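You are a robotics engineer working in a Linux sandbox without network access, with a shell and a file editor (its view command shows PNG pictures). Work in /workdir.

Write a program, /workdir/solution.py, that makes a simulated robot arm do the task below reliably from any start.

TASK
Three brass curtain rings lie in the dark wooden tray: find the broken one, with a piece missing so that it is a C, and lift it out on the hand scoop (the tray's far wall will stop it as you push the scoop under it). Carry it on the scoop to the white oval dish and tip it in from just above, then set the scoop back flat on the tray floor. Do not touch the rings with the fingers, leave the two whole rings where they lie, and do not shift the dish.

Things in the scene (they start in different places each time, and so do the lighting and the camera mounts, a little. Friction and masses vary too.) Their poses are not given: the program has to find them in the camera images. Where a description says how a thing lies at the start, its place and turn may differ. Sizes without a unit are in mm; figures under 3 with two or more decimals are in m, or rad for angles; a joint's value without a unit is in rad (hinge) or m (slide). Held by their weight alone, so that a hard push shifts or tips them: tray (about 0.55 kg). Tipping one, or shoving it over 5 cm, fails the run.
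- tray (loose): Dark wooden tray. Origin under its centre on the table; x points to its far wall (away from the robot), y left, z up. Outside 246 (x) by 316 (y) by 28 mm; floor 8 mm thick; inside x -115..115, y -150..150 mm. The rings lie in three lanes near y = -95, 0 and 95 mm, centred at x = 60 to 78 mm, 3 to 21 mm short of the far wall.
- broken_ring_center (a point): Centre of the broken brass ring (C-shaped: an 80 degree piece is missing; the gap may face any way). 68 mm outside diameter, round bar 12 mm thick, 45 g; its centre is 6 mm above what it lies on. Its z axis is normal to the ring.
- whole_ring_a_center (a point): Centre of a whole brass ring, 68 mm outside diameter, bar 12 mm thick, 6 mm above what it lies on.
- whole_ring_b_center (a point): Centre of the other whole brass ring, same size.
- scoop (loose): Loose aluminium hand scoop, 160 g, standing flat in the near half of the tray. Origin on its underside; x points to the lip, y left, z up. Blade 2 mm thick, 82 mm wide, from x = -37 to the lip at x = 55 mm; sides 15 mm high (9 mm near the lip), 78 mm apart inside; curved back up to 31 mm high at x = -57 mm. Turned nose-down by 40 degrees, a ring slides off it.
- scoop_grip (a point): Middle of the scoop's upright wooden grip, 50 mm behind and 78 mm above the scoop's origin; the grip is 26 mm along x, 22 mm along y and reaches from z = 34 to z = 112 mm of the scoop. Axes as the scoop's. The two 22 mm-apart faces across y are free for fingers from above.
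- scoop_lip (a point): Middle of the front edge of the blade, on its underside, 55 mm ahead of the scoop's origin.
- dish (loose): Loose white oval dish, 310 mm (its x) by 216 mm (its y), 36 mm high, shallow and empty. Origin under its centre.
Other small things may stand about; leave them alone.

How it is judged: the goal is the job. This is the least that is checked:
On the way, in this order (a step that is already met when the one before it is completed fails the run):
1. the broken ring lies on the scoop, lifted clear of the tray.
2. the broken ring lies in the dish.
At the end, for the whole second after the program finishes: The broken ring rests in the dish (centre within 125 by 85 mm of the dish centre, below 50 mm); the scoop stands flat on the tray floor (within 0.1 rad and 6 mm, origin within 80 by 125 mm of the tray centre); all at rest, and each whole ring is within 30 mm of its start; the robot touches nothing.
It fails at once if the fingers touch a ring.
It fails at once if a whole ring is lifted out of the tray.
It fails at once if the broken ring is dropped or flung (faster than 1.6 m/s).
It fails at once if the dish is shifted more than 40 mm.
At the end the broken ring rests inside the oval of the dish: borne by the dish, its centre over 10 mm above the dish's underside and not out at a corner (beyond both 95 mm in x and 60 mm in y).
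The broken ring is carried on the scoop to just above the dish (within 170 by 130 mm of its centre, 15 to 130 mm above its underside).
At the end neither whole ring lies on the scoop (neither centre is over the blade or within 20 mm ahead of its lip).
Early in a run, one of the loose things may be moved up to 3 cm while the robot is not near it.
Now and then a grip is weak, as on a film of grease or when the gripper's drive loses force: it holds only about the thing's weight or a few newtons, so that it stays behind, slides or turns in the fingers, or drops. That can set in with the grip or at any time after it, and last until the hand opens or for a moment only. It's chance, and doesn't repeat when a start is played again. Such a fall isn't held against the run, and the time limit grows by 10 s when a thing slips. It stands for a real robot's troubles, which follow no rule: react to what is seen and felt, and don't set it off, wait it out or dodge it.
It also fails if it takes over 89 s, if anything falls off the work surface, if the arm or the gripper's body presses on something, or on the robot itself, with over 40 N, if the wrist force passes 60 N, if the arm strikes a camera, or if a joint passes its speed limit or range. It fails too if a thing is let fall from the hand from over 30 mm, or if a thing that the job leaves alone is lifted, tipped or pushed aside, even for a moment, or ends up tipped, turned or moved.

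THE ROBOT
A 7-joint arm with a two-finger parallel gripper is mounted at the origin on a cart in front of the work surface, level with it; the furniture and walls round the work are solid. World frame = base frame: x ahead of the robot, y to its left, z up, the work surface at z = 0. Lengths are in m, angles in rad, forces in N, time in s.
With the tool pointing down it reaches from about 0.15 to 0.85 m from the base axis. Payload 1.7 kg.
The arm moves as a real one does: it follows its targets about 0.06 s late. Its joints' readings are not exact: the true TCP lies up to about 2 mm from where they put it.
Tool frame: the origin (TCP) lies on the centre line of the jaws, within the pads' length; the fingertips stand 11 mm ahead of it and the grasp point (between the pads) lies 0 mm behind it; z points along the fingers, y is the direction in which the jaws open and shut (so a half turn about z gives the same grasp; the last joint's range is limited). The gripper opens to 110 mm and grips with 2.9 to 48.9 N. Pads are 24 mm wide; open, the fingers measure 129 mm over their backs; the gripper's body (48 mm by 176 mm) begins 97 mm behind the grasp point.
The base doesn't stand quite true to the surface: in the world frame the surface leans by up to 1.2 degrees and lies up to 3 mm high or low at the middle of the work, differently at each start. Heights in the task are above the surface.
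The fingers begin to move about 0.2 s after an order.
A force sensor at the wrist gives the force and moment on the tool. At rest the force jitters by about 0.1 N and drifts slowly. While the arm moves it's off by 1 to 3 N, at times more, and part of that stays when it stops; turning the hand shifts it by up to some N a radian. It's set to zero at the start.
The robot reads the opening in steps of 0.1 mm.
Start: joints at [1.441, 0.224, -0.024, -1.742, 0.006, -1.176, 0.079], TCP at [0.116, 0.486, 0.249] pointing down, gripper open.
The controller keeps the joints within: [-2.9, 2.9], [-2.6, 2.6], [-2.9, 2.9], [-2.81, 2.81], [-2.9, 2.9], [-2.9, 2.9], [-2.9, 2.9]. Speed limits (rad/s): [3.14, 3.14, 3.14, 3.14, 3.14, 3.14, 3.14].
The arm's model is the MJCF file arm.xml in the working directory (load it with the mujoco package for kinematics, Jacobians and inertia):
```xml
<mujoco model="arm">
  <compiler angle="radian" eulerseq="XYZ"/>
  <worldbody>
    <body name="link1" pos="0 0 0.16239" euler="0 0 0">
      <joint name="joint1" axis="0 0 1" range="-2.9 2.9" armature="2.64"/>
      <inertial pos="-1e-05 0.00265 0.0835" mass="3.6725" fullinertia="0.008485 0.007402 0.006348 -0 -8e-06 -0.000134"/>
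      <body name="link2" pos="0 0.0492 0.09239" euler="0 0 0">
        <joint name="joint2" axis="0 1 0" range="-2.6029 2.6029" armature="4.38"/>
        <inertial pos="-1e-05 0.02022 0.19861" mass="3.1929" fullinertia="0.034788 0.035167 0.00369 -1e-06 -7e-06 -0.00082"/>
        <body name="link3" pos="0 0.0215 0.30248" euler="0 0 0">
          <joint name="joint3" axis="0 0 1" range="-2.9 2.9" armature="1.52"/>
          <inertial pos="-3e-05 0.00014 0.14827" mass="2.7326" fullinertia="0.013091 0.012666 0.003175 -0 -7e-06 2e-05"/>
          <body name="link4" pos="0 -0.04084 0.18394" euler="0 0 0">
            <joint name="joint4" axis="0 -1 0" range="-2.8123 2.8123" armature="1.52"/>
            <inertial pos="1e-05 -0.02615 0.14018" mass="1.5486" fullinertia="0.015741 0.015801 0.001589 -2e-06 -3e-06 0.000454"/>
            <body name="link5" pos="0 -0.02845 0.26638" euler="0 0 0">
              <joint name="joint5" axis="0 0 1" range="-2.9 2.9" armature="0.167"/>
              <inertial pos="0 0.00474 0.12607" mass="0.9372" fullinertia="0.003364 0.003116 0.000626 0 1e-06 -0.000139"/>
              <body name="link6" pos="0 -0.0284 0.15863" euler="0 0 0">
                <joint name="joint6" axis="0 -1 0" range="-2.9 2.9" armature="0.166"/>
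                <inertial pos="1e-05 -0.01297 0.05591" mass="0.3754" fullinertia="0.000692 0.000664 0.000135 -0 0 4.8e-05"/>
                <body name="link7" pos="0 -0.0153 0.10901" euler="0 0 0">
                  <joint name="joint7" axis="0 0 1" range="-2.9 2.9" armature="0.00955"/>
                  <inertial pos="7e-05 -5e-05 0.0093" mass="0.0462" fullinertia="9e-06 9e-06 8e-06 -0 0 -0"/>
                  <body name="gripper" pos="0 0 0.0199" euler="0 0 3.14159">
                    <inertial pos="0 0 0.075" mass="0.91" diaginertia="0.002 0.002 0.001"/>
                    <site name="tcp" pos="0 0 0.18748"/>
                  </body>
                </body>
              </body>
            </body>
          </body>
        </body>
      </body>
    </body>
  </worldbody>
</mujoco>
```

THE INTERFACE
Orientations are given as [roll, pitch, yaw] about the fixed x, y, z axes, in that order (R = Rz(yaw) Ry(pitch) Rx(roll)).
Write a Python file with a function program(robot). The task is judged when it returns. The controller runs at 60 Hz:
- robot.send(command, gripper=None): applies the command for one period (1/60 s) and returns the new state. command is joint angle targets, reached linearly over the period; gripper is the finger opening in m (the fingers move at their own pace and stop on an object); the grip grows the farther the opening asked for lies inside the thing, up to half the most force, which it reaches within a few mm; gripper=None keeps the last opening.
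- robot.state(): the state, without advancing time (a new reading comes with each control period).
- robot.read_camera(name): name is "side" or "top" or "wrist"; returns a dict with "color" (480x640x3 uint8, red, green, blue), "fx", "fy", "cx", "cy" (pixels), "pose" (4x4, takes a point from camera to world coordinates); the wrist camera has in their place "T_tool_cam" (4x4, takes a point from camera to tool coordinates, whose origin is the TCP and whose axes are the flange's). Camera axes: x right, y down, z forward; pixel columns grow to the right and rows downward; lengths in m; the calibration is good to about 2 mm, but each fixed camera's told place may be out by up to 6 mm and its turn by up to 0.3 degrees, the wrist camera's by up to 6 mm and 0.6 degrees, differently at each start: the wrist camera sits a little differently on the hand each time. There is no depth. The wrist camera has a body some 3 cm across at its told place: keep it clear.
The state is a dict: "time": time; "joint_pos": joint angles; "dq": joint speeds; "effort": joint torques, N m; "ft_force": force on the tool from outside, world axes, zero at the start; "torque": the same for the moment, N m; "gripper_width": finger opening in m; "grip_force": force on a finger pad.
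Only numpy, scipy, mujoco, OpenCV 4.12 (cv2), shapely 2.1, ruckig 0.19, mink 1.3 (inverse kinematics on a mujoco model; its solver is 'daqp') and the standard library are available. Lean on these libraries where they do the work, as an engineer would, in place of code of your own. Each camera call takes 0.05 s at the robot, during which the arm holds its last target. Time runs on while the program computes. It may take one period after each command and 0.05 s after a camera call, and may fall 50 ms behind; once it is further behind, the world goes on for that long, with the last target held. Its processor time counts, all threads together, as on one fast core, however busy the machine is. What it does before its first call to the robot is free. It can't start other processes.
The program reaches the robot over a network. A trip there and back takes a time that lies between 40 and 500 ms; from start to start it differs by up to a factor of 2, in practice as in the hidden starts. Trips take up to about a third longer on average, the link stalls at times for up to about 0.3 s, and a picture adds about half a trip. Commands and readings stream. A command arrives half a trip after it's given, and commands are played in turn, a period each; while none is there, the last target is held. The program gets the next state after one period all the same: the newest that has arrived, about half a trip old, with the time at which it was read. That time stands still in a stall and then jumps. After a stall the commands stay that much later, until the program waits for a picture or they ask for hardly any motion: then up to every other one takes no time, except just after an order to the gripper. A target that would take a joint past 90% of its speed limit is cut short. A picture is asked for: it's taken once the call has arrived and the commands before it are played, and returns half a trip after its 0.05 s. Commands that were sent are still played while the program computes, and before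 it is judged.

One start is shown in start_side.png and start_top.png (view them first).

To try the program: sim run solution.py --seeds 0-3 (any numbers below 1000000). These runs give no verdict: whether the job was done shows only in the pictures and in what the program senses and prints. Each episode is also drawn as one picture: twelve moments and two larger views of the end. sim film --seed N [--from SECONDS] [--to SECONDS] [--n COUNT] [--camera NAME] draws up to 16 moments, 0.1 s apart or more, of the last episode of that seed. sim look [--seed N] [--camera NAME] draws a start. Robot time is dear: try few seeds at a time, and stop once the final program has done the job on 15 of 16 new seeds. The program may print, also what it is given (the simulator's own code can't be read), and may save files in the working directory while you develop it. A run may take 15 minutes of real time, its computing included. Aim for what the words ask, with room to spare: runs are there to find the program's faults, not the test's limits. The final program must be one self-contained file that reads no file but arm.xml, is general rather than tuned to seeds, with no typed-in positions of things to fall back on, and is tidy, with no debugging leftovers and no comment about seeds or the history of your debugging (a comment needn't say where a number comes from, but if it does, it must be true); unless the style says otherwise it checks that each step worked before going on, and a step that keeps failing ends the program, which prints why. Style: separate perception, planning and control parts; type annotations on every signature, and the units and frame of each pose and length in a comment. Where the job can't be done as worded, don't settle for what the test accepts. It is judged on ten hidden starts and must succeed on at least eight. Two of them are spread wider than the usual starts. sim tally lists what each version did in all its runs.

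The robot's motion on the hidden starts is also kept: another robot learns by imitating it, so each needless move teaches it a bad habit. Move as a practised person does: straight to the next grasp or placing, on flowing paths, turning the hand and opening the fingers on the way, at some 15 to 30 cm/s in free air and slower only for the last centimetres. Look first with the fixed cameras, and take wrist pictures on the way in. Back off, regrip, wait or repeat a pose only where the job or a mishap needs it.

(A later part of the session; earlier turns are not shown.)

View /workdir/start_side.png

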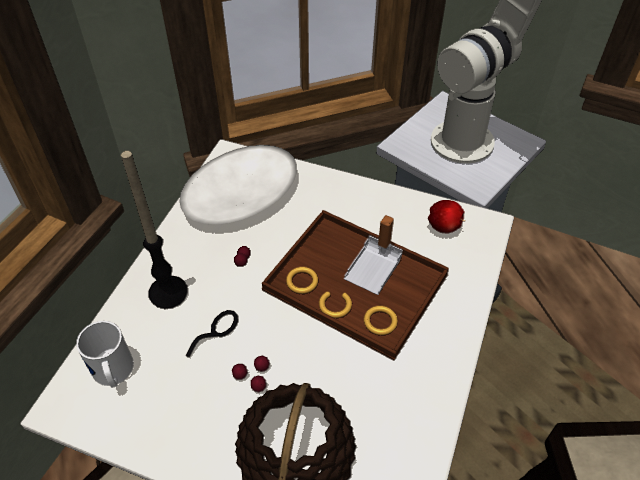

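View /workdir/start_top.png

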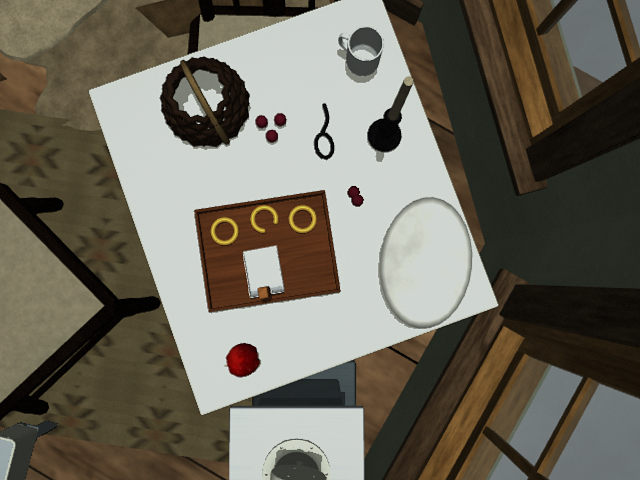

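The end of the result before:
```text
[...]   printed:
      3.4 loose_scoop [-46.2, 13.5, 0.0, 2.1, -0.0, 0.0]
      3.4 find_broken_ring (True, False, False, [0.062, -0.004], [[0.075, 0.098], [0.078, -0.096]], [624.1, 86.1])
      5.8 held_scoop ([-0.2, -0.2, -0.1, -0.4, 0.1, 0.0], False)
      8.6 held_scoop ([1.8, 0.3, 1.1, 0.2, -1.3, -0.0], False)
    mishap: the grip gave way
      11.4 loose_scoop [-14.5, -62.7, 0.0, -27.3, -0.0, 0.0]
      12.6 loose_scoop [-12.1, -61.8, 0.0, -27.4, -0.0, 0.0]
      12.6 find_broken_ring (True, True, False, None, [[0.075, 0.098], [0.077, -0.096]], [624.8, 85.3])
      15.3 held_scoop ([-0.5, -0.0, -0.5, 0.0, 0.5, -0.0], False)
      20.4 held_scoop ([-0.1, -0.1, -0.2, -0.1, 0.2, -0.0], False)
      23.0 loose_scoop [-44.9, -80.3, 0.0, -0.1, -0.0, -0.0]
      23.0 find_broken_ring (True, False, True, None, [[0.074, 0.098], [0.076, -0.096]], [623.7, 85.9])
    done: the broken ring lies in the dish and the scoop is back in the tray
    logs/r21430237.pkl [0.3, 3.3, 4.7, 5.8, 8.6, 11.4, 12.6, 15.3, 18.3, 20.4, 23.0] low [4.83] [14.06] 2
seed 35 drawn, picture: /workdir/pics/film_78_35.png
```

```bash
cd /workdir && cat -n solution.py | sed -n 1,520p
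```

```bash
cd /workdir && cat -n solution.py | sed -n 520,1100p
```

```bash
cd /workdir && ls; cat dev.py; cat f_c.py; sim tally | tail -40
```

```text
     1	"""Scoop the broken curtain ring out of the tray, tip it into the dish and put the scoop back.
     2	
     3	Lengths are in m, angles in rad, forces in N and times in s. A Pose is a 4x4 matrix that takes
     4	points from a thing's own frame to the world (robot base) frame, unless a comment names another
     5	frame. A positive pitch turns the scoop nose-down.
     6	"""
     7	from __future__ import annotations
     8	
     9	from collections import deque
    10	from dataclasses import dataclass
    11	from functools import cached_property
    12	from typing import Any, Callable, Optional, Sequence
    13	
    14	import cv2
    15	import mink
    16	import mujoco
    17	import numpy as np
    18	import ruckig
    19	from scipy.interpolate import BSpline
    20	from scipy.ndimage import gaussian_filter1d, maximum_filter1d
    21	from scipy.optimize import least_squares
    22	from scipy.spatial.transform import Rotation
    23	
    24	Array = np.ndarray
    25	Pose = np.ndarray
    26	
    27	cv2.setNumThreads(1)
    28	
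    29	
    30	class Mishap(Exception):
    31	    """A step didn't work, but may when tried again; the message says what happened."""
    32	
    33	
    34	class Hopeless(Exception):
    35	    """The job can't go on; the message says why."""
    36	
    37	
    38	# --------------------------------------------------------------------------------------------------
    39	# Geometry
    40	# --------------------------------------------------------------------------------------------------
    41	
    42	
    43	def make_poses(rows: Array) -> Array:
    44	    """Stack of poses from rows of (x, y, z in m, yaw, pitch, roll in rad)."""
    45	    poses = np.tile(np.eye(4), (len(rows), 1, 1))
    46	    poses[:, :3, :3] = Rotation.from_euler("ZYX", rows[:, 3:]).as_matrix()
    47	    poses[:, :3, 3] = rows[:, :3]
    48	    return poses
    49	
    50	
    51	def make_pose(x: float = 0.0, y: float = 0.0, z: float = 0.0,
    52	              yaw: float = 0.0, pitch: float = 0.0, roll: float = 0.0) -> Pose:
    53	    """Pose at (x, y, z) m, turned by Rz(yaw) Ry(pitch) Rx(roll)."""
    54	    return make_poses(np.array([[x, y, z, yaw, pitch, roll]]))[0]
    55	
    56	
    57	def coordinates(pose: Pose) -> Array:
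    58	    """(x, y, z in m, yaw, pitch, roll in rad) of a pose."""
    59	    return np.r_[pose[:3, 3], Rotation.from_matrix(pose[:3, :3]).as_euler("ZYX")]
    60	
    61	
    62	def inverse(pose: Pose) -> Pose:
    63	    """The parent frame's pose in the thing's own frame."""
    64	    return np.linalg.inv(pose)
    65	
    66	
    67	def transform(pose: Pose, points: Array) -> Array:
    68	    """Points (m) taken from a thing's own frame to its parent frame, by one pose or a stack."""
    69	    origin = pose[:, None, :3, 3] if pose.ndim > 2 else pose[:3, 3]
    70	    return points @ np.swapaxes(pose[..., :3, :3], -1, -2) + origin
    71	
    72	
    73	def box_corners(low: Sequence[float], high: Sequence[float]) -> Array:
    74	    """The eight corners (m) of a box between two opposite ones, in their frame."""
    75	    return np.array(np.meshgrid(*zip(low, high))).reshape(3, -1).T
    76	
    77	
    78	IDENTITY = np.eye(4)
    79	
    80	# Sizes of the things, in m, each in its own frame.
    81	TRAY_OUTSIDE = (0.123, 0.158)   # half sizes along x and y
    82	TRAY_INSIDE = (0.115, 0.150)
    83	TRAY_FLOOR = 0.008              # height of the floor's top
    84	TRAY_RIM = 0.028
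    85	RING_RADIUS = 0.028             # to the middle of the bar
    86	RING_BAR = 0.006                # radius of the bar
    87	RING_OUTSIDE = RING_RADIUS + RING_BAR
    88	DISH_AXES = (0.155, 0.108)      # half axes of the rim
    89	DISH_RIM = 0.036
    90	SCOOP_LIP_X = 0.055
    91	SCOOP_HEEL_X = -0.037
    92	SCOOP_BACK_X = -0.057
    93	SCOOP_HALF_WIDTH = 0.041
    94	SCOOP_GRIP_X = -0.050
    95	SCOOP_GRIP_FOOT = 0.034
    96	SCOOP_GRIP_TOP = 0.112
    97	BLADE = 0.002                   # thickness
    98	LIP = make_pose(x=SCOOP_LIP_X)  # the lip frame in the scoop frame
    99	
   100	# A finger pad, in m in the tool frame, as it shows in wrist pictures.
   101	PAD_HALF_WIDTH = 0.011
   102	PAD_TIP_Z = 0.011
   103	PAD_ROOT_Z = -0.047
   104	PAD_THICKNESS = 0.003
   105	
   106	# --------------------------------------------------------------------------------------------------
   107	# Perception
   108	# --------------------------------------------------------------------------------------------------
   109	
   110	WORKSPACE = make_pose(x=0.5)   # middle of the area that is searched, in front of the robot
   111	WORKSPACE_HALF = (0.44, 0.64)  # m, its half sizes along the world's x and y
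   112	EDGE_STEP = 0.12               # least step in greyness or log brightness that counts as an edge
   113	
   114	
   115	class View:
   116	    """One picture with its camera, and the images derived from it."""
   117	
   118	    def __init__(self, shot: dict[str, Any], pose: Pose) -> None:
   119	        self.color: Array = shot["color"]
   120	        self.pose = pose  # the camera in the frame that points are given in, as a rule the world
   121	        self.intrinsics = np.array([[shot["fx"], 0.0, shot["cx"]],
   122	                                    [0.0, shot["fy"], shot["cy"]], [0.0, 0.0, 1.0]])
   123	
   124	    @cached_property
   125	    def brightness(self) -> Array:
   126	        """Log brightness, so that a step's size doesn't depend on the lighting."""
   127	        return cv2.log(cv2.cvtColor(self.color, cv2.COLOR_RGB2GRAY).astype(np.float32) + 20.0)
   128	
   129	    @cached_property
   130	    def greyness(self) -> Array:
   131	        """Near 1 on white and on aluminium, in shade too, and near 0.4 on wood and brass."""
   132	        red, _, blue = cv2.split(self.color.astype(np.float32))
   133	        return np.minimum(blue / (red + 10.0), 1.0)
   134	
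   135	    @cached_property
   136	    def hsv(self) -> Array:
   137	        return cv2.cvtColor(self.color, cv2.COLOR_RGB2HSV)
   138	
   139	    @cached_property
   140	    def brass(self) -> Array:
   141	        """1 on the rings' yellow, else 0."""
   142	        return cv2.inRange(self.hsv, (17, 65, 50), (36, 255, 255)).astype(np.float32) / 255.0
   143	
   144	    def project(self, points: Array) -> Array:
   145	        """Pixels (column, row) of points (m, world frame)."""
   146	        rays = transform(inverse(self.pose), points) @ self.intrinsics.T
   147	        return rays[..., :2] / rays[..., 2:]
   148	
   149	    def unwarp(self, image: Array, plane: Pose, half: Sequence[float], step: float) -> Array:
   150	        """The image laid on a plane's xy, +-half (m) about its origin, at step m per cell."""
   151	        cells = np.array([[step, 0, -half[0]], [0, step, -half[1]], [0, 0, 0], [0, 0, 1]])
   152	        homography = self.intrinsics @ (inverse(self.pose) @ plane)[:3] @ cells
   153	        size = (round(2 * half[0] / step) + 1, round(2 * half[1] / step) + 1)
   154	        return cv2.warpPerspective(image, homography, size, borderMode=cv2.BORDER_REPLICATE,
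   155	                                   flags=cv2.INTER_LINEAR | cv2.WARP_INVERSE_MAP)
   156	
   157	
   158	def sample(image: Array, pixels: Array) -> Array:
   159	    """Image values at a 2-D table of (column, row) pixels; NaN outside the picture."""
   160	    return cv2.remap(image, pixels.astype(np.float32), None, cv2.INTER_LINEAR,
   161	                     borderMode=cv2.BORDER_CONSTANT, borderValue=(np.nan,) * 4)
   162	
   163	
   164	def line_field(image: Array, faint: float = 0.03) -> Array:
   165	    """Cosine and sine of twice each slope's direction, so that either side may be the darker.
   166	
   167	    Slopes well above faint (per pixel) all count alike.
   168	    """
   169	    slopes = (cv2.Sobel(image, -1, 1, 0) + 1j * cv2.Sobel(image, -1, 0, 1)) / 8
   170	    lines = slopes ** 2 / (np.abs(slopes) ** 2 + faint ** 2)
   171	    return np.dstack([lines.real, lines.imag]).astype(np.float32)
   172	
   173	
   174	@dataclass(frozen=True)
   175	class Outline:
   176	    """Points along a thing's edges, running so that the image is higher on their left."""
   177	    points: Array    # m, in the thing's frame
   178	    tangents: Array  # unit vectors, in the thing's frame
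   179	
   180	    @staticmethod
   181	    def along(lines: Sequence[Sequence[Sequence[float]]], spacing: float) -> Outline:
   182	        """Outline sampled about every spacing (m) along polylines (m, in the thing's frame)."""
   183	        points, tangents = [], []
   184	        for line in map(np.array, lines):
   185	            for start, span in zip(line[:-1], np.diff(line, axis=0)):
   186	                length = np.linalg.norm(span)
   187	                count = max(1, round(length / spacing))
   188	                points.append(start + np.outer((np.arange(count) + 0.5) / count, span))
   189	                tangents.append(np.tile(span / length, (count, 1)))
   190	        return Outline(np.vstack(points), np.vstack(tangents))
   191	
   192	    def in_view(self, view: View, pose: Pose) -> tuple[Array, Array]:
   193	        """Pixels of the points, and unit normals to their left, for one pose or a stack."""
   194	        pixels = view.project(transform(pose, self.points))
   195	        ahead = view.project(transform(pose, self.points + 1e-4 * self.tangents)) - pixels
   196	        normals = ahead[..., ::-1] * (1.0, -1.0)
   197	        return pixels, normals / np.linalg.norm(normals, axis=-1, keepdims=True)
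   198	
   199	
   200	def tray_outline() -> Outline:
   201	    """Outer edge of the rounded rim; the table outside it is the greyer side."""
   202	    (x, y), z, corner = TRAY_OUTSIDE, TRAY_RIM - 0.003, 0.008
   203	    return Outline.along([[(x, y - corner, z), (x, corner - y, z)],
   204	                          [(x - corner, -y, z), (corner - x, -y, z)],
   205	                          [(-x, corner - y, z), (-x, y - corner, z)],
   206	                          [(corner - x, y, z), (x - corner, y, z)]], 0.008)
   207	
   208	
   209	def scoop_outline() -> Outline:
   210	    """Lip, tops of the sides, and the ends of the back that the fingers don't hide."""
   211	    lip, back = SCOOP_LIP_X, SCOOP_BACK_X
   212	    y = SCOOP_HALF_WIDTH + 0.0002  # bright metal looks a little wider than it is
   213	    return Outline.along([[(lip, 0.004 - y, BLADE), (lip, y - 0.004, BLADE)],
   214	                          [(0.040, y, 0.015), (-0.035, y, 0.015)],
   215	                          [(back, y - 0.002, 0.031), (back, 0.026, 0.031)],
   216	                          [(back, -0.026, 0.031), (back, 0.002 - y, 0.031)],
   217	                          [(-0.035, -y, 0.015), (0.040, -y, 0.015)]], 0.003)
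   218	
   219	
   220	def dish_outline() -> Outline:
   221	    """The dark line just inside the edge of the rim."""
   222	    angles = np.linspace(0.0, 2 * np.pi, 121)
   223	    oval = np.c_[np.cos(angles), np.sin(angles)] * np.subtract(DISH_AXES, 0.003)
   224	    return Outline.along([np.c_[oval, np.full_like(angles, DISH_RIM)]], 0.01)
   225	
   226	
   227	def pad_outline(opening: float) -> Outline:
   228	    """Silhouettes of the two dark pads at a finger opening (m), in the tool frame."""
   229	    x, inner, outer = PAD_HALF_WIDTH, opening / 2, opening / 2 + PAD_THICKNESS
   230	    loop = np.array([(x, inner, PAD_TIP_Z), (x, outer, PAD_TIP_Z), (x, outer, PAD_ROOT_Z),
   231	                     (-x, outer, PAD_ROOT_Z), (-x, inner, PAD_ROOT_Z), (-x, inner, PAD_TIP_Z),
   232	                     (x, inner, PAD_TIP_Z)])
   233	    return Outline.along([loop, loop[::-1] * (1, -1, 1)], 0.0015)
   234	
   235	
   236	TRAY_OUTLINE = tray_outline()
   237	SCOOP_OUTLINE = scoop_outline()
   238	DISH_OUTLINE = dish_outline()
   239	
   240	
   241	def search_outline(view: View, image: Array, outline: Outline, plane: Pose, half: Sequence[float],
   242	                   step: float, yaws: Array, inside: Optional[Array] = None) -> tuple[Pose, float]:
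   243	    """Best pose, and its score up to 1, of a thing standing on a plane's xy.
   244	
   245	    It tries every step (m) within +-half (m) of the plane's origin, at each of the yaws (rad).
   246	    If a mask is given as inside, the thing's middle must lie on it.
   247	    """
   248	    level = plane @ make_pose(z=outline.points[:, 2].mean())
   249	    margin = int(np.linalg.norm(outline.points[:, :2], axis=1).max() / step) + 2
   250	    extent = np.add(half, margin * step)
   251	    lines = cv2.GaussianBlur(line_field(view.unwarp(image, level, extent, step)), (0, 0), 0.7)
   252	    allowed = None
   253	    if inside is not None:
   254	        mask = (view.unwarp(inside, level, extent, step) > 0.5).astype(np.uint8)
   255	        allowed = cv2.erode(mask, np.ones((margin // 2,) * 2))[margin:-margin, margin:-margin]
   256	    best, best_score = plane, -np.inf
   257	    for yaw in yaws:
   258	        turn = make_pose(yaw=yaw)[:2, :2]
   259	        cells = np.rint(outline.points[:, :2] @ turn.T / step).astype(int) + margin
   260	        doubled = -(outline.tangents[:, :2] @ turn.T @ (1, 1j)) ** 2 / len(cells)
   261	        template = np.zeros((2 * margin + 1, 2 * margin + 1, 2), np.float32)
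   262	        np.add.at(template, (cells[:, 1], cells[:, 0]), np.c_[doubled.real, doubled.imag])
   263	        _, score, _, cell = cv2.minMaxLoc(cv2.matchTemplate(lines, template, cv2.TM_CCORR), allowed)
   264	        if score > best_score:
   265	            x, y = np.multiply(cell, step) - half
   266	            best, best_score = plane @ make_pose(x, y, yaw=yaw), score
   267	    return best, best_score
   268	
   269	
   270	def rank_poses(view: View, image: Array, outline: Outline, poses: Array) -> Array:
   271	    """A stack of poses, sorted so that those whose outline lies close to edges come first."""
   272	    pixels, normals = outline.in_view(view, poses)
   273	    steps = sample(image, pixels + 3 * normals) - sample(image, pixels - 3 * normals)
   274	    return poses[np.argsort(-np.clip(np.nan_to_num(steps) / (2 * EDGE_STEP), -1, 1).mean(axis=1))]
   275	
   276	
   277	def fit_outline(view: View, image: Array, outline: Outline, guess: Pose, spread: Sequence[float],
   278	                reaches: Sequence[int], pivot: Pose = IDENTITY) -> tuple[Pose, float]:
   279	    """Pose that lays the outline on the image's edges, and the share of it that lies on one.
   280	
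   281	    spread says how far the guess may be out (x, y, z in m, yaw, pitch, roll in rad, about the
   282	    pivot, a pose in the thing's frame). Each round looks its reach, in pixels, to both sides.
   283	    """
   284	    before, after = guess @ pivot, inverse(pivot)
   285	
   286	    def pose_at(offset: Array) -> Pose:
   287	        return before @ make_pose(*(offset * spread)) @ after
   288	
   289	    def misses(offset: Array) -> Array:
   290	        found = view.project(transform(pose_at(offset), outline.points[strong]))
   291	        return np.sum((found - edges[strong]) * normals[strong], axis=1)
   292	
   293	    def costs(offset: Array) -> Array:
   294	        scaled = misses(offset) / max(0.7, reach / 4)
   295	        return np.r_[np.sign(scaled) * np.sqrt(np.log1p(scaled ** 2)), offset]
   296	
   297	    estimate = np.zeros(6)
   298	    for reach in reaches:
   299	        pixels, normals = outline.in_view(view, pose_at(estimate))
   300	        shifts = np.arange(-reach - 2.0, reach + 2.25, 0.5)
   301	        profiles = sample(image, pixels[:, None] + shifts[:, None] * normals[:, None])
   302	        visible = ~np.isnan(profiles).any(axis=1)
   303	        steps, shifts = np.nan_to_num(profiles[:, 4:] - profiles[:, :-4]), shifts[2:-2]
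   304	        peaks = np.argmax((steps / (1 + 0.5 * (shifts / reach) ** 2))[:, 2:-2], axis=1) + 2
   305	        window = peaks[:, None] + np.arange(-2, 3)
   306	        weights = np.maximum(np.take_along_axis(steps, window, axis=1), 1e-6) ** 2
   307	        edges = pixels + normals * np.average(shifts[window], 1, weights)[:, None]
   308	        strong = visible & (weights[:, 2] > EDGE_STEP ** 2)
   309	        estimate = least_squares(costs, estimate, method="lm", ftol=1e-3).x
   310	    return pose_at(estimate), np.sum(np.abs(misses(estimate)) < 1.5) / max(visible.sum(), 20)
   311	
   312	
   313	def calibrate_mount(shot: dict[str, Any], opening: float) -> Pose:
   314	    """The wrist camera in the tool frame, corrected by where the pads show at an opening (m)."""
   315	    told = shot["T_tool_cam"]
   316	    view, outline = View(shot, told), pad_outline(opening)
   317	    shifts = np.mgrid[-5:6, -5:6, -1:2].reshape(3, -1).T * (0.0018, 0.0018, 0.004)
   318	    guesses = make_poses(np.c_[shifts, np.zeros_like(shifts)])
   319	    guess = rank_poses(view, view.brightness, outline, guesses)[0]
   320	    pads, support = fit_outline(view, view.brightness, outline, guess,
   321	                                (0.004, 0.004, 0.004, 0.008, 0.003, 0.003), (4, 2), told)
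   322	    return inverse(pads) @ told if support > 0.5 else told
   323	
   324	
   325	@dataclass(frozen=True)
   326	class Ring:
   327	    centre: Array  # m, world frame
   328	    cover: float   # share of the circle in the picture that is brass
   329	
   330	
   331	def find_rings(view: View, surface: Pose, half: Sequence[float]) -> list[Ring]:
   332	    """Up to three rings on a surface's xy, with centres within +-half (m) of its origin."""
   333	    step, margin = 0.002, 22
   334	    level = surface @ make_pose(z=RING_BAR)
   335	    radii = np.hypot(*np.mgrid[-margin:margin + 1, -margin:margin + 1]) * step
   336	    bar = np.abs(radii - RING_RADIUS) < 0.8 * RING_BAR
   337	    beside = (np.abs(radii - RING_RADIUS) > 1.2 * RING_BAR) & (radii < margin * step)
   338	    template = (bar / bar.sum() - beside / beside.sum()).astype(np.float32)
   339	    flat = view.unwarp(view.brass, level, np.add(half, margin * step), step)
   340	    scores = cv2.matchTemplate(flat, template, cv2.TM_CCORR)
   341	    angles = np.linspace(0.0, 2 * np.pi, 72, endpoint=False)
   342	    spokes = np.c_[np.cos(angles), np.sin(angles), np.zeros_like(angles)]
   343	    across = RING_RADIUS + np.linspace(-1.7, 1.7, 21) * RING_BAR
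   344	    rings = []
   345	    for _ in range(3):
   346	        _, score, _, cell = cv2.minMaxLoc(scores)
   347	        if score < 0.42:
   348	            break
   349	        cv2.circle(scores, cell, round(1.5 * RING_RADIUS / step), 0.0, -1)
   350	        centre = np.r_[np.multiply(cell, step) - half, 0.0]
   351	        for _ in range(2):
   352	            points = transform(level, centre + spokes[:, None] * across[:, None])
   353	            brass = sample(view.brass, view.project(points))
   354	            seen = ~np.isnan(brass).any(axis=1)
   355	            solid = seen & (brass.mean(axis=1) > 0.3)
   356	            bulge = brass[solid] @ across / brass[solid].sum(axis=1) - RING_RADIUS
   357	            centre[:2] += np.linalg.lstsq(spokes[solid, :2], bulge, rcond=0.1)[0]
   358	        if solid.mean() > 0.4:
   359	            rings.append(Ring(transform(level, centre), solid[seen].mean()))
   360	    return rings
   361	
   362	
   363	def find_grip_blobs(view: View, tray: Pose) -> list[Array]:
   364	    """Contours (pixels) of patches of wood outside the tray, about the size of the scoop's grip."""
   365	    wood = cv2.inRange(view.hsv, (8, 80, 30), (17, 255, 255))
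   366	    x, y = np.add(TRAY_OUTSIDE, 0.003)
   367	    pixels = view.project(transform(tray, box_corners((-x, -y, 0.0), (x, y, TRAY_RIM))))
   368	    cv2.fillConvexPoly(wood, cv2.convexHull(np.rint(pixels).astype(np.int32)), 0)
   369	    wood = cv2.morphologyEx(wood, cv2.MORPH_OPEN, np.ones((5, 5), np.uint8))
   370	    contours, _ = cv2.findContours(wood, cv2.RETR_EXTERNAL, cv2.CHAIN_APPROX_SIMPLE)
   371	    return [blob[:, 0].astype(float) for blob in contours if 300 < cv2.contourArea(blob) < 6000]
   372	
   373	
   374	def locate_by_grip(view: View, blob: Array, level: Pose) -> tuple[Pose, float]:
   375	    """Pose, and score up to 1, of a scoop whose grip shows as a blob (a contour in pixels).
   376	
   377	    It may be tilted, and headed up to a right angle off level, a pose on the table.
   378	    """
   379	    grip = box_corners((SCOOP_GRIP_X - 0.012, -0.010, SCOOP_GRIP_FOOT),
   380	                       (SCOOP_GRIP_X + 0.012, 0.010, SCOOP_GRIP_TOP))
   381	    blade = box_corners((SCOOP_HEEL_X, -SCOOP_HALF_WIDTH, 0.0), (SCOOP_LIP_X, SCOOP_HALF_WIDTH, BLADE))
   382	    angles = np.linspace(0.0, 2 * np.pi, 12, endpoint=False)
   383	    directions = np.array([np.cos(angles), np.sin(angles)])
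   384	    extents, to_middle = (blob @ directions).max(axis=0), np.linalg.pinv(directions)
   385	    camera = inverse(level) @ view.pose
   386	    ray = camera[:3, :3] @ np.linalg.solve(view.intrinsics, np.r_[extents @ to_middle, 1.0])
   387	    lines = cv2.GaussianBlur(line_field(view.brightness, 0.015), (0, 0), 1.5)
   388	
   389	    def best_of(rows: Array) -> tuple[Array, Pose, float]:
   390	        """The best of rows of (height of the grip's middle in m, yaw, pitch, roll in rad)."""
   391	        middles = camera[:3, 3] + np.outer((rows[:, 0] - camera[2, 3]) / ray[2], ray)
   392	        poses = make_poses(np.c_[middles, rows[:, 1:]]) @ make_pose(*-grip.mean(axis=0))
   393	        lowest = transform(poses, blade)[..., 2].min(axis=1)
   394	        poses = level @ poses
   395	        errors = (view.project(transform(poses, grip)) @ directions).max(axis=1) - extents
   396	        errors -= errors @ to_middle @ directions
   397	        unsupported = np.abs(lowest - np.clip(lowest, -0.002, 0.024))
   398	        misfit = 0.04 * np.sqrt(np.mean(errors ** 2, axis=1)) + 30 * unsupported
   399	        likely = np.argsort(misfit)[:3000]
   400	        pixels, normals = SCOOP_OUTLINE.in_view(view, poses[likely])
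   401	        doubled = np.stack([2 * normals[..., 0] ** 2 - 1, 2 * normals.prod(axis=-1)], axis=-1)
   402	        scores = np.nansum(sample(lines, pixels) * doubled, axis=-1).mean(axis=1) - misfit[likely]
   403	        best = likely[np.argmax(scores)]
   404	        return rows[best], poses[best], scores.max()
   405	
   406	    wide = np.mgrid[0.06:0.115:0.01, -1.6:1.61:0.1, -0.6:0.61:0.1, -0.6:0.61:0.1].reshape(4, -1).T
   407	    close = np.mgrid[-3:4, -3:4, -3:4, -3:4].reshape(4, -1).T * (0.003, 0.03, 0.03, 0.03)
   408	    _, pose, score = best_of(best_of(wide)[0] + close)
   409	    return pose, score
   410	
   411	
   412	class Eyes:
   413	    """Takes the pictures, and keeps what is known about the tray, the rings and the dish."""
   414	
   415	    def __init__(self, robot: Any, tool_pose: Callable[[], Pose]) -> None:
   416	        self.robot, self.tool_pose = robot, tool_pose
   417	        self.mount: Optional[Pose] = None         # the wrist camera in the tool frame
   418	        self.tray: Pose = IDENTITY
   419	        self.tray_levelled = False                # whether its height and lean have been measured
   420	        self.dish: Optional[Pose] = None
   421	        self.whole_rings = np.zeros((2, 2))       # centres, m, xy in the tray frame
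   422	        self.broken_ring: Optional[Array] = None  # likewise; None unless last seen in the tray
   423	
   424	    @property
   425	    def floor(self) -> Pose:
   426	        """The tray frame raised to the top of its floor."""
   427	        return self.tray @ make_pose(z=TRAY_FLOOR)
   428	
   429	    def fixed_view(self, name: str) -> View:
   430	        """A picture from the top or the side camera."""
   431	        shot = self.robot.read_camera(name)
   432	        return View(shot, shot["pose"])
   433	
   434	    def wrist_view(self) -> View:
   435	        """A wrist picture. The first must be taken with the fingers open."""
   436	        shot = self.robot.read_camera("wrist")
   437	        if self.mount is None:
   438	            self.mount = calibrate_mount(shot, self.robot.state()["gripper_width"])
   439	        return View(shot, self.tool_pose() @ self.mount)
   440	
   441	    def find_tray(self, view: View) -> bool:
   442	        """Search the whole workspace for the tray."""
   443	        guess, _ = search_outline(view, view.greyness, TRAY_OUTLINE, WORKSPACE, WORKSPACE_HALF,
   444	                                  0.008, np.radians(np.arange(-60, 61, 6)))
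   445	        self.tray, support = fit_outline(view, view.greyness, TRAY_OUTLINE, guess,
   446	                                         (0.01, 0.01, 1e-4, 0.1, 1e-4, 1e-4), (5, 2))
   447	        return support > 0.45
   448	
   449	    def update_tray(self, view: View) -> None:
   450	        """Refine the tray's pose in a wrist picture, searching for it first if it was moved."""
   451	        spread = (0.01, 0.01, 0.0005, 0.05, 0.002, 0.002)
   452	        tray, support = fit_outline(view, view.greyness, TRAY_OUTLINE, self.tray, spread, (5, 2))
   453	        if not self.tray_levelled:
   454	            spread, support = (0.01, 0.01, 0.005, 0.05, 0.012, 0.012), 0.0
   455	        if support < 0.6:
   456	            guess, _ = search_outline(view, view.greyness, TRAY_OUTLINE, self.tray, (0.05, 0.05),
   457	                                      0.005, np.radians(np.arange(-15, 16, 3)))
   458	            found = fit_outline(view, view.greyness, TRAY_OUTLINE, guess, spread, (12, 5, 2))
   459	            if found[1] > support + 0.15:
   460	                tray, support = found
   461	        if support > 0.35:
   462	            self.tray, self.tray_levelled = tray, True
   463	
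   464	    def rings_in_tray(self, view: View) -> list[tuple[Array, float]]:
   465	        """Centre (m, xy in the tray frame) and cover of each ring, the least covered first."""
   466	        rings = find_rings(view, self.floor, np.subtract(TRAY_INSIDE, RING_RADIUS - 0.004))
   467	        return [(transform(inverse(self.tray), ring.centre)[:2], ring.cover)
   468	                for ring in sorted(rings, key=lambda ring: ring.cover)]
   469	
   470	    def sort_rings(self, view: View) -> bool:
   471	        """Tell the broken ring from the whole ones, in a picture that shows all three unhidden."""
   472	        rings = self.rings_in_tray(view)
   473	        if len(rings) < 3 or rings[1][1] - rings[0][1] < 0.06:
   474	            return False
   475	        self.broken_ring, self.whole_rings = rings[0][0], np.array([rings[1][0], rings[2][0]])
   476	        return True
   477	
   478	    def update_rings(self, view: View) -> None:
   479	        """Follow the rings in the tray: the one that isn't where a whole one was is the broken."""
   480	        self.broken_ring = None
   481	        for centre, cover in self.rings_in_tray(view):
   482	            gaps = np.linalg.norm(self.whole_rings - centre, axis=1)
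   483	            if gaps.min() > 0.045:
   484	                self.broken_ring = centre
   485	            elif cover > 0.9:
   486	                self.whole_rings[np.argmin(gaps)] = centre
   487	
   488	    def update_dish(self, view: View) -> None:
   489	        """Search the table, which is the plane that the tray stands on, for the dish's rim."""
   490	        white = ((view.greyness > 0.6) & (view.brightness > np.log(80))).astype(np.float32)
   491	        x, y, _ = transform(inverse(self.tray), WORKSPACE[:3, 3])
   492	        table = self.tray @ make_pose(x, y, yaw=-coordinates(self.tray)[3])
   493	        dish, score = search_outline(view, view.brightness, DISH_OUTLINE, table, WORKSPACE_HALF,
   494	                                     0.005, np.radians(np.arange(-90, 90, 10)), white)
   495	        if score > 0.48:
   496	            self.dish = dish
   497	
   498	    def flat_scoop(self, view: View, like: Pose) -> tuple[Pose, float]:
   499	        """Best fit, and its support, of a scoop flat on the tray floor and headed like a pose."""
   500	        yaws = coordinates(inverse(self.tray) @ like)[3] + np.radians(np.arange(-45, 46, 5))
   501	        guess, _ = search_outline(view, view.greyness, SCOOP_OUTLINE, self.floor, (0.078, 0.120),
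   502	                                  0.003, yaws)
   503	        return fit_outline(view, view.greyness, SCOOP_OUTLINE, guess,
   504	                           (0.005, 0.005, 1e-4, 0.1, 1e-4, 1e-4), (5, 2))
   505	
   506	    def loose_scoop(self, view: View, near: Pose) -> Optional[Pose]:
   507	        """The pose of a scoop near a given one, flat or tilted, in the tray or out of it."""
   508	        flat, flat_support = self.flat_scoop(view, near)
   509	        if flat_support > 0.9:
   510	            return flat
   511	        free, support = fit_outline(view, view.greyness, SCOOP_OUTLINE, flat,
   512	                                    (0.005, 0.005, 0.008, 0.1, 0.15, 0.1), (8, 4, 2))
   513	        _, _, z, _, pitch, roll = coordinates(inverse(flat) @ free)
   514	        if flat_support > 0.65 and abs(z) < 0.004 and np.hypot(pitch, roll) < 0.05:
   515	            return flat
   516	        if support > 0.65:
   517	            return free
   518	        x, y, _, yaw, _, _ = coordinates(inverse(self.tray) @ near)
   519	        level = self.tray @ make_pose(x, y, yaw=yaw)
   520	        grip = view.project(transform(level, np.array([SCOOP_GRIP_X, 0.0, SCOOP_GRIP_TOP])))
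```

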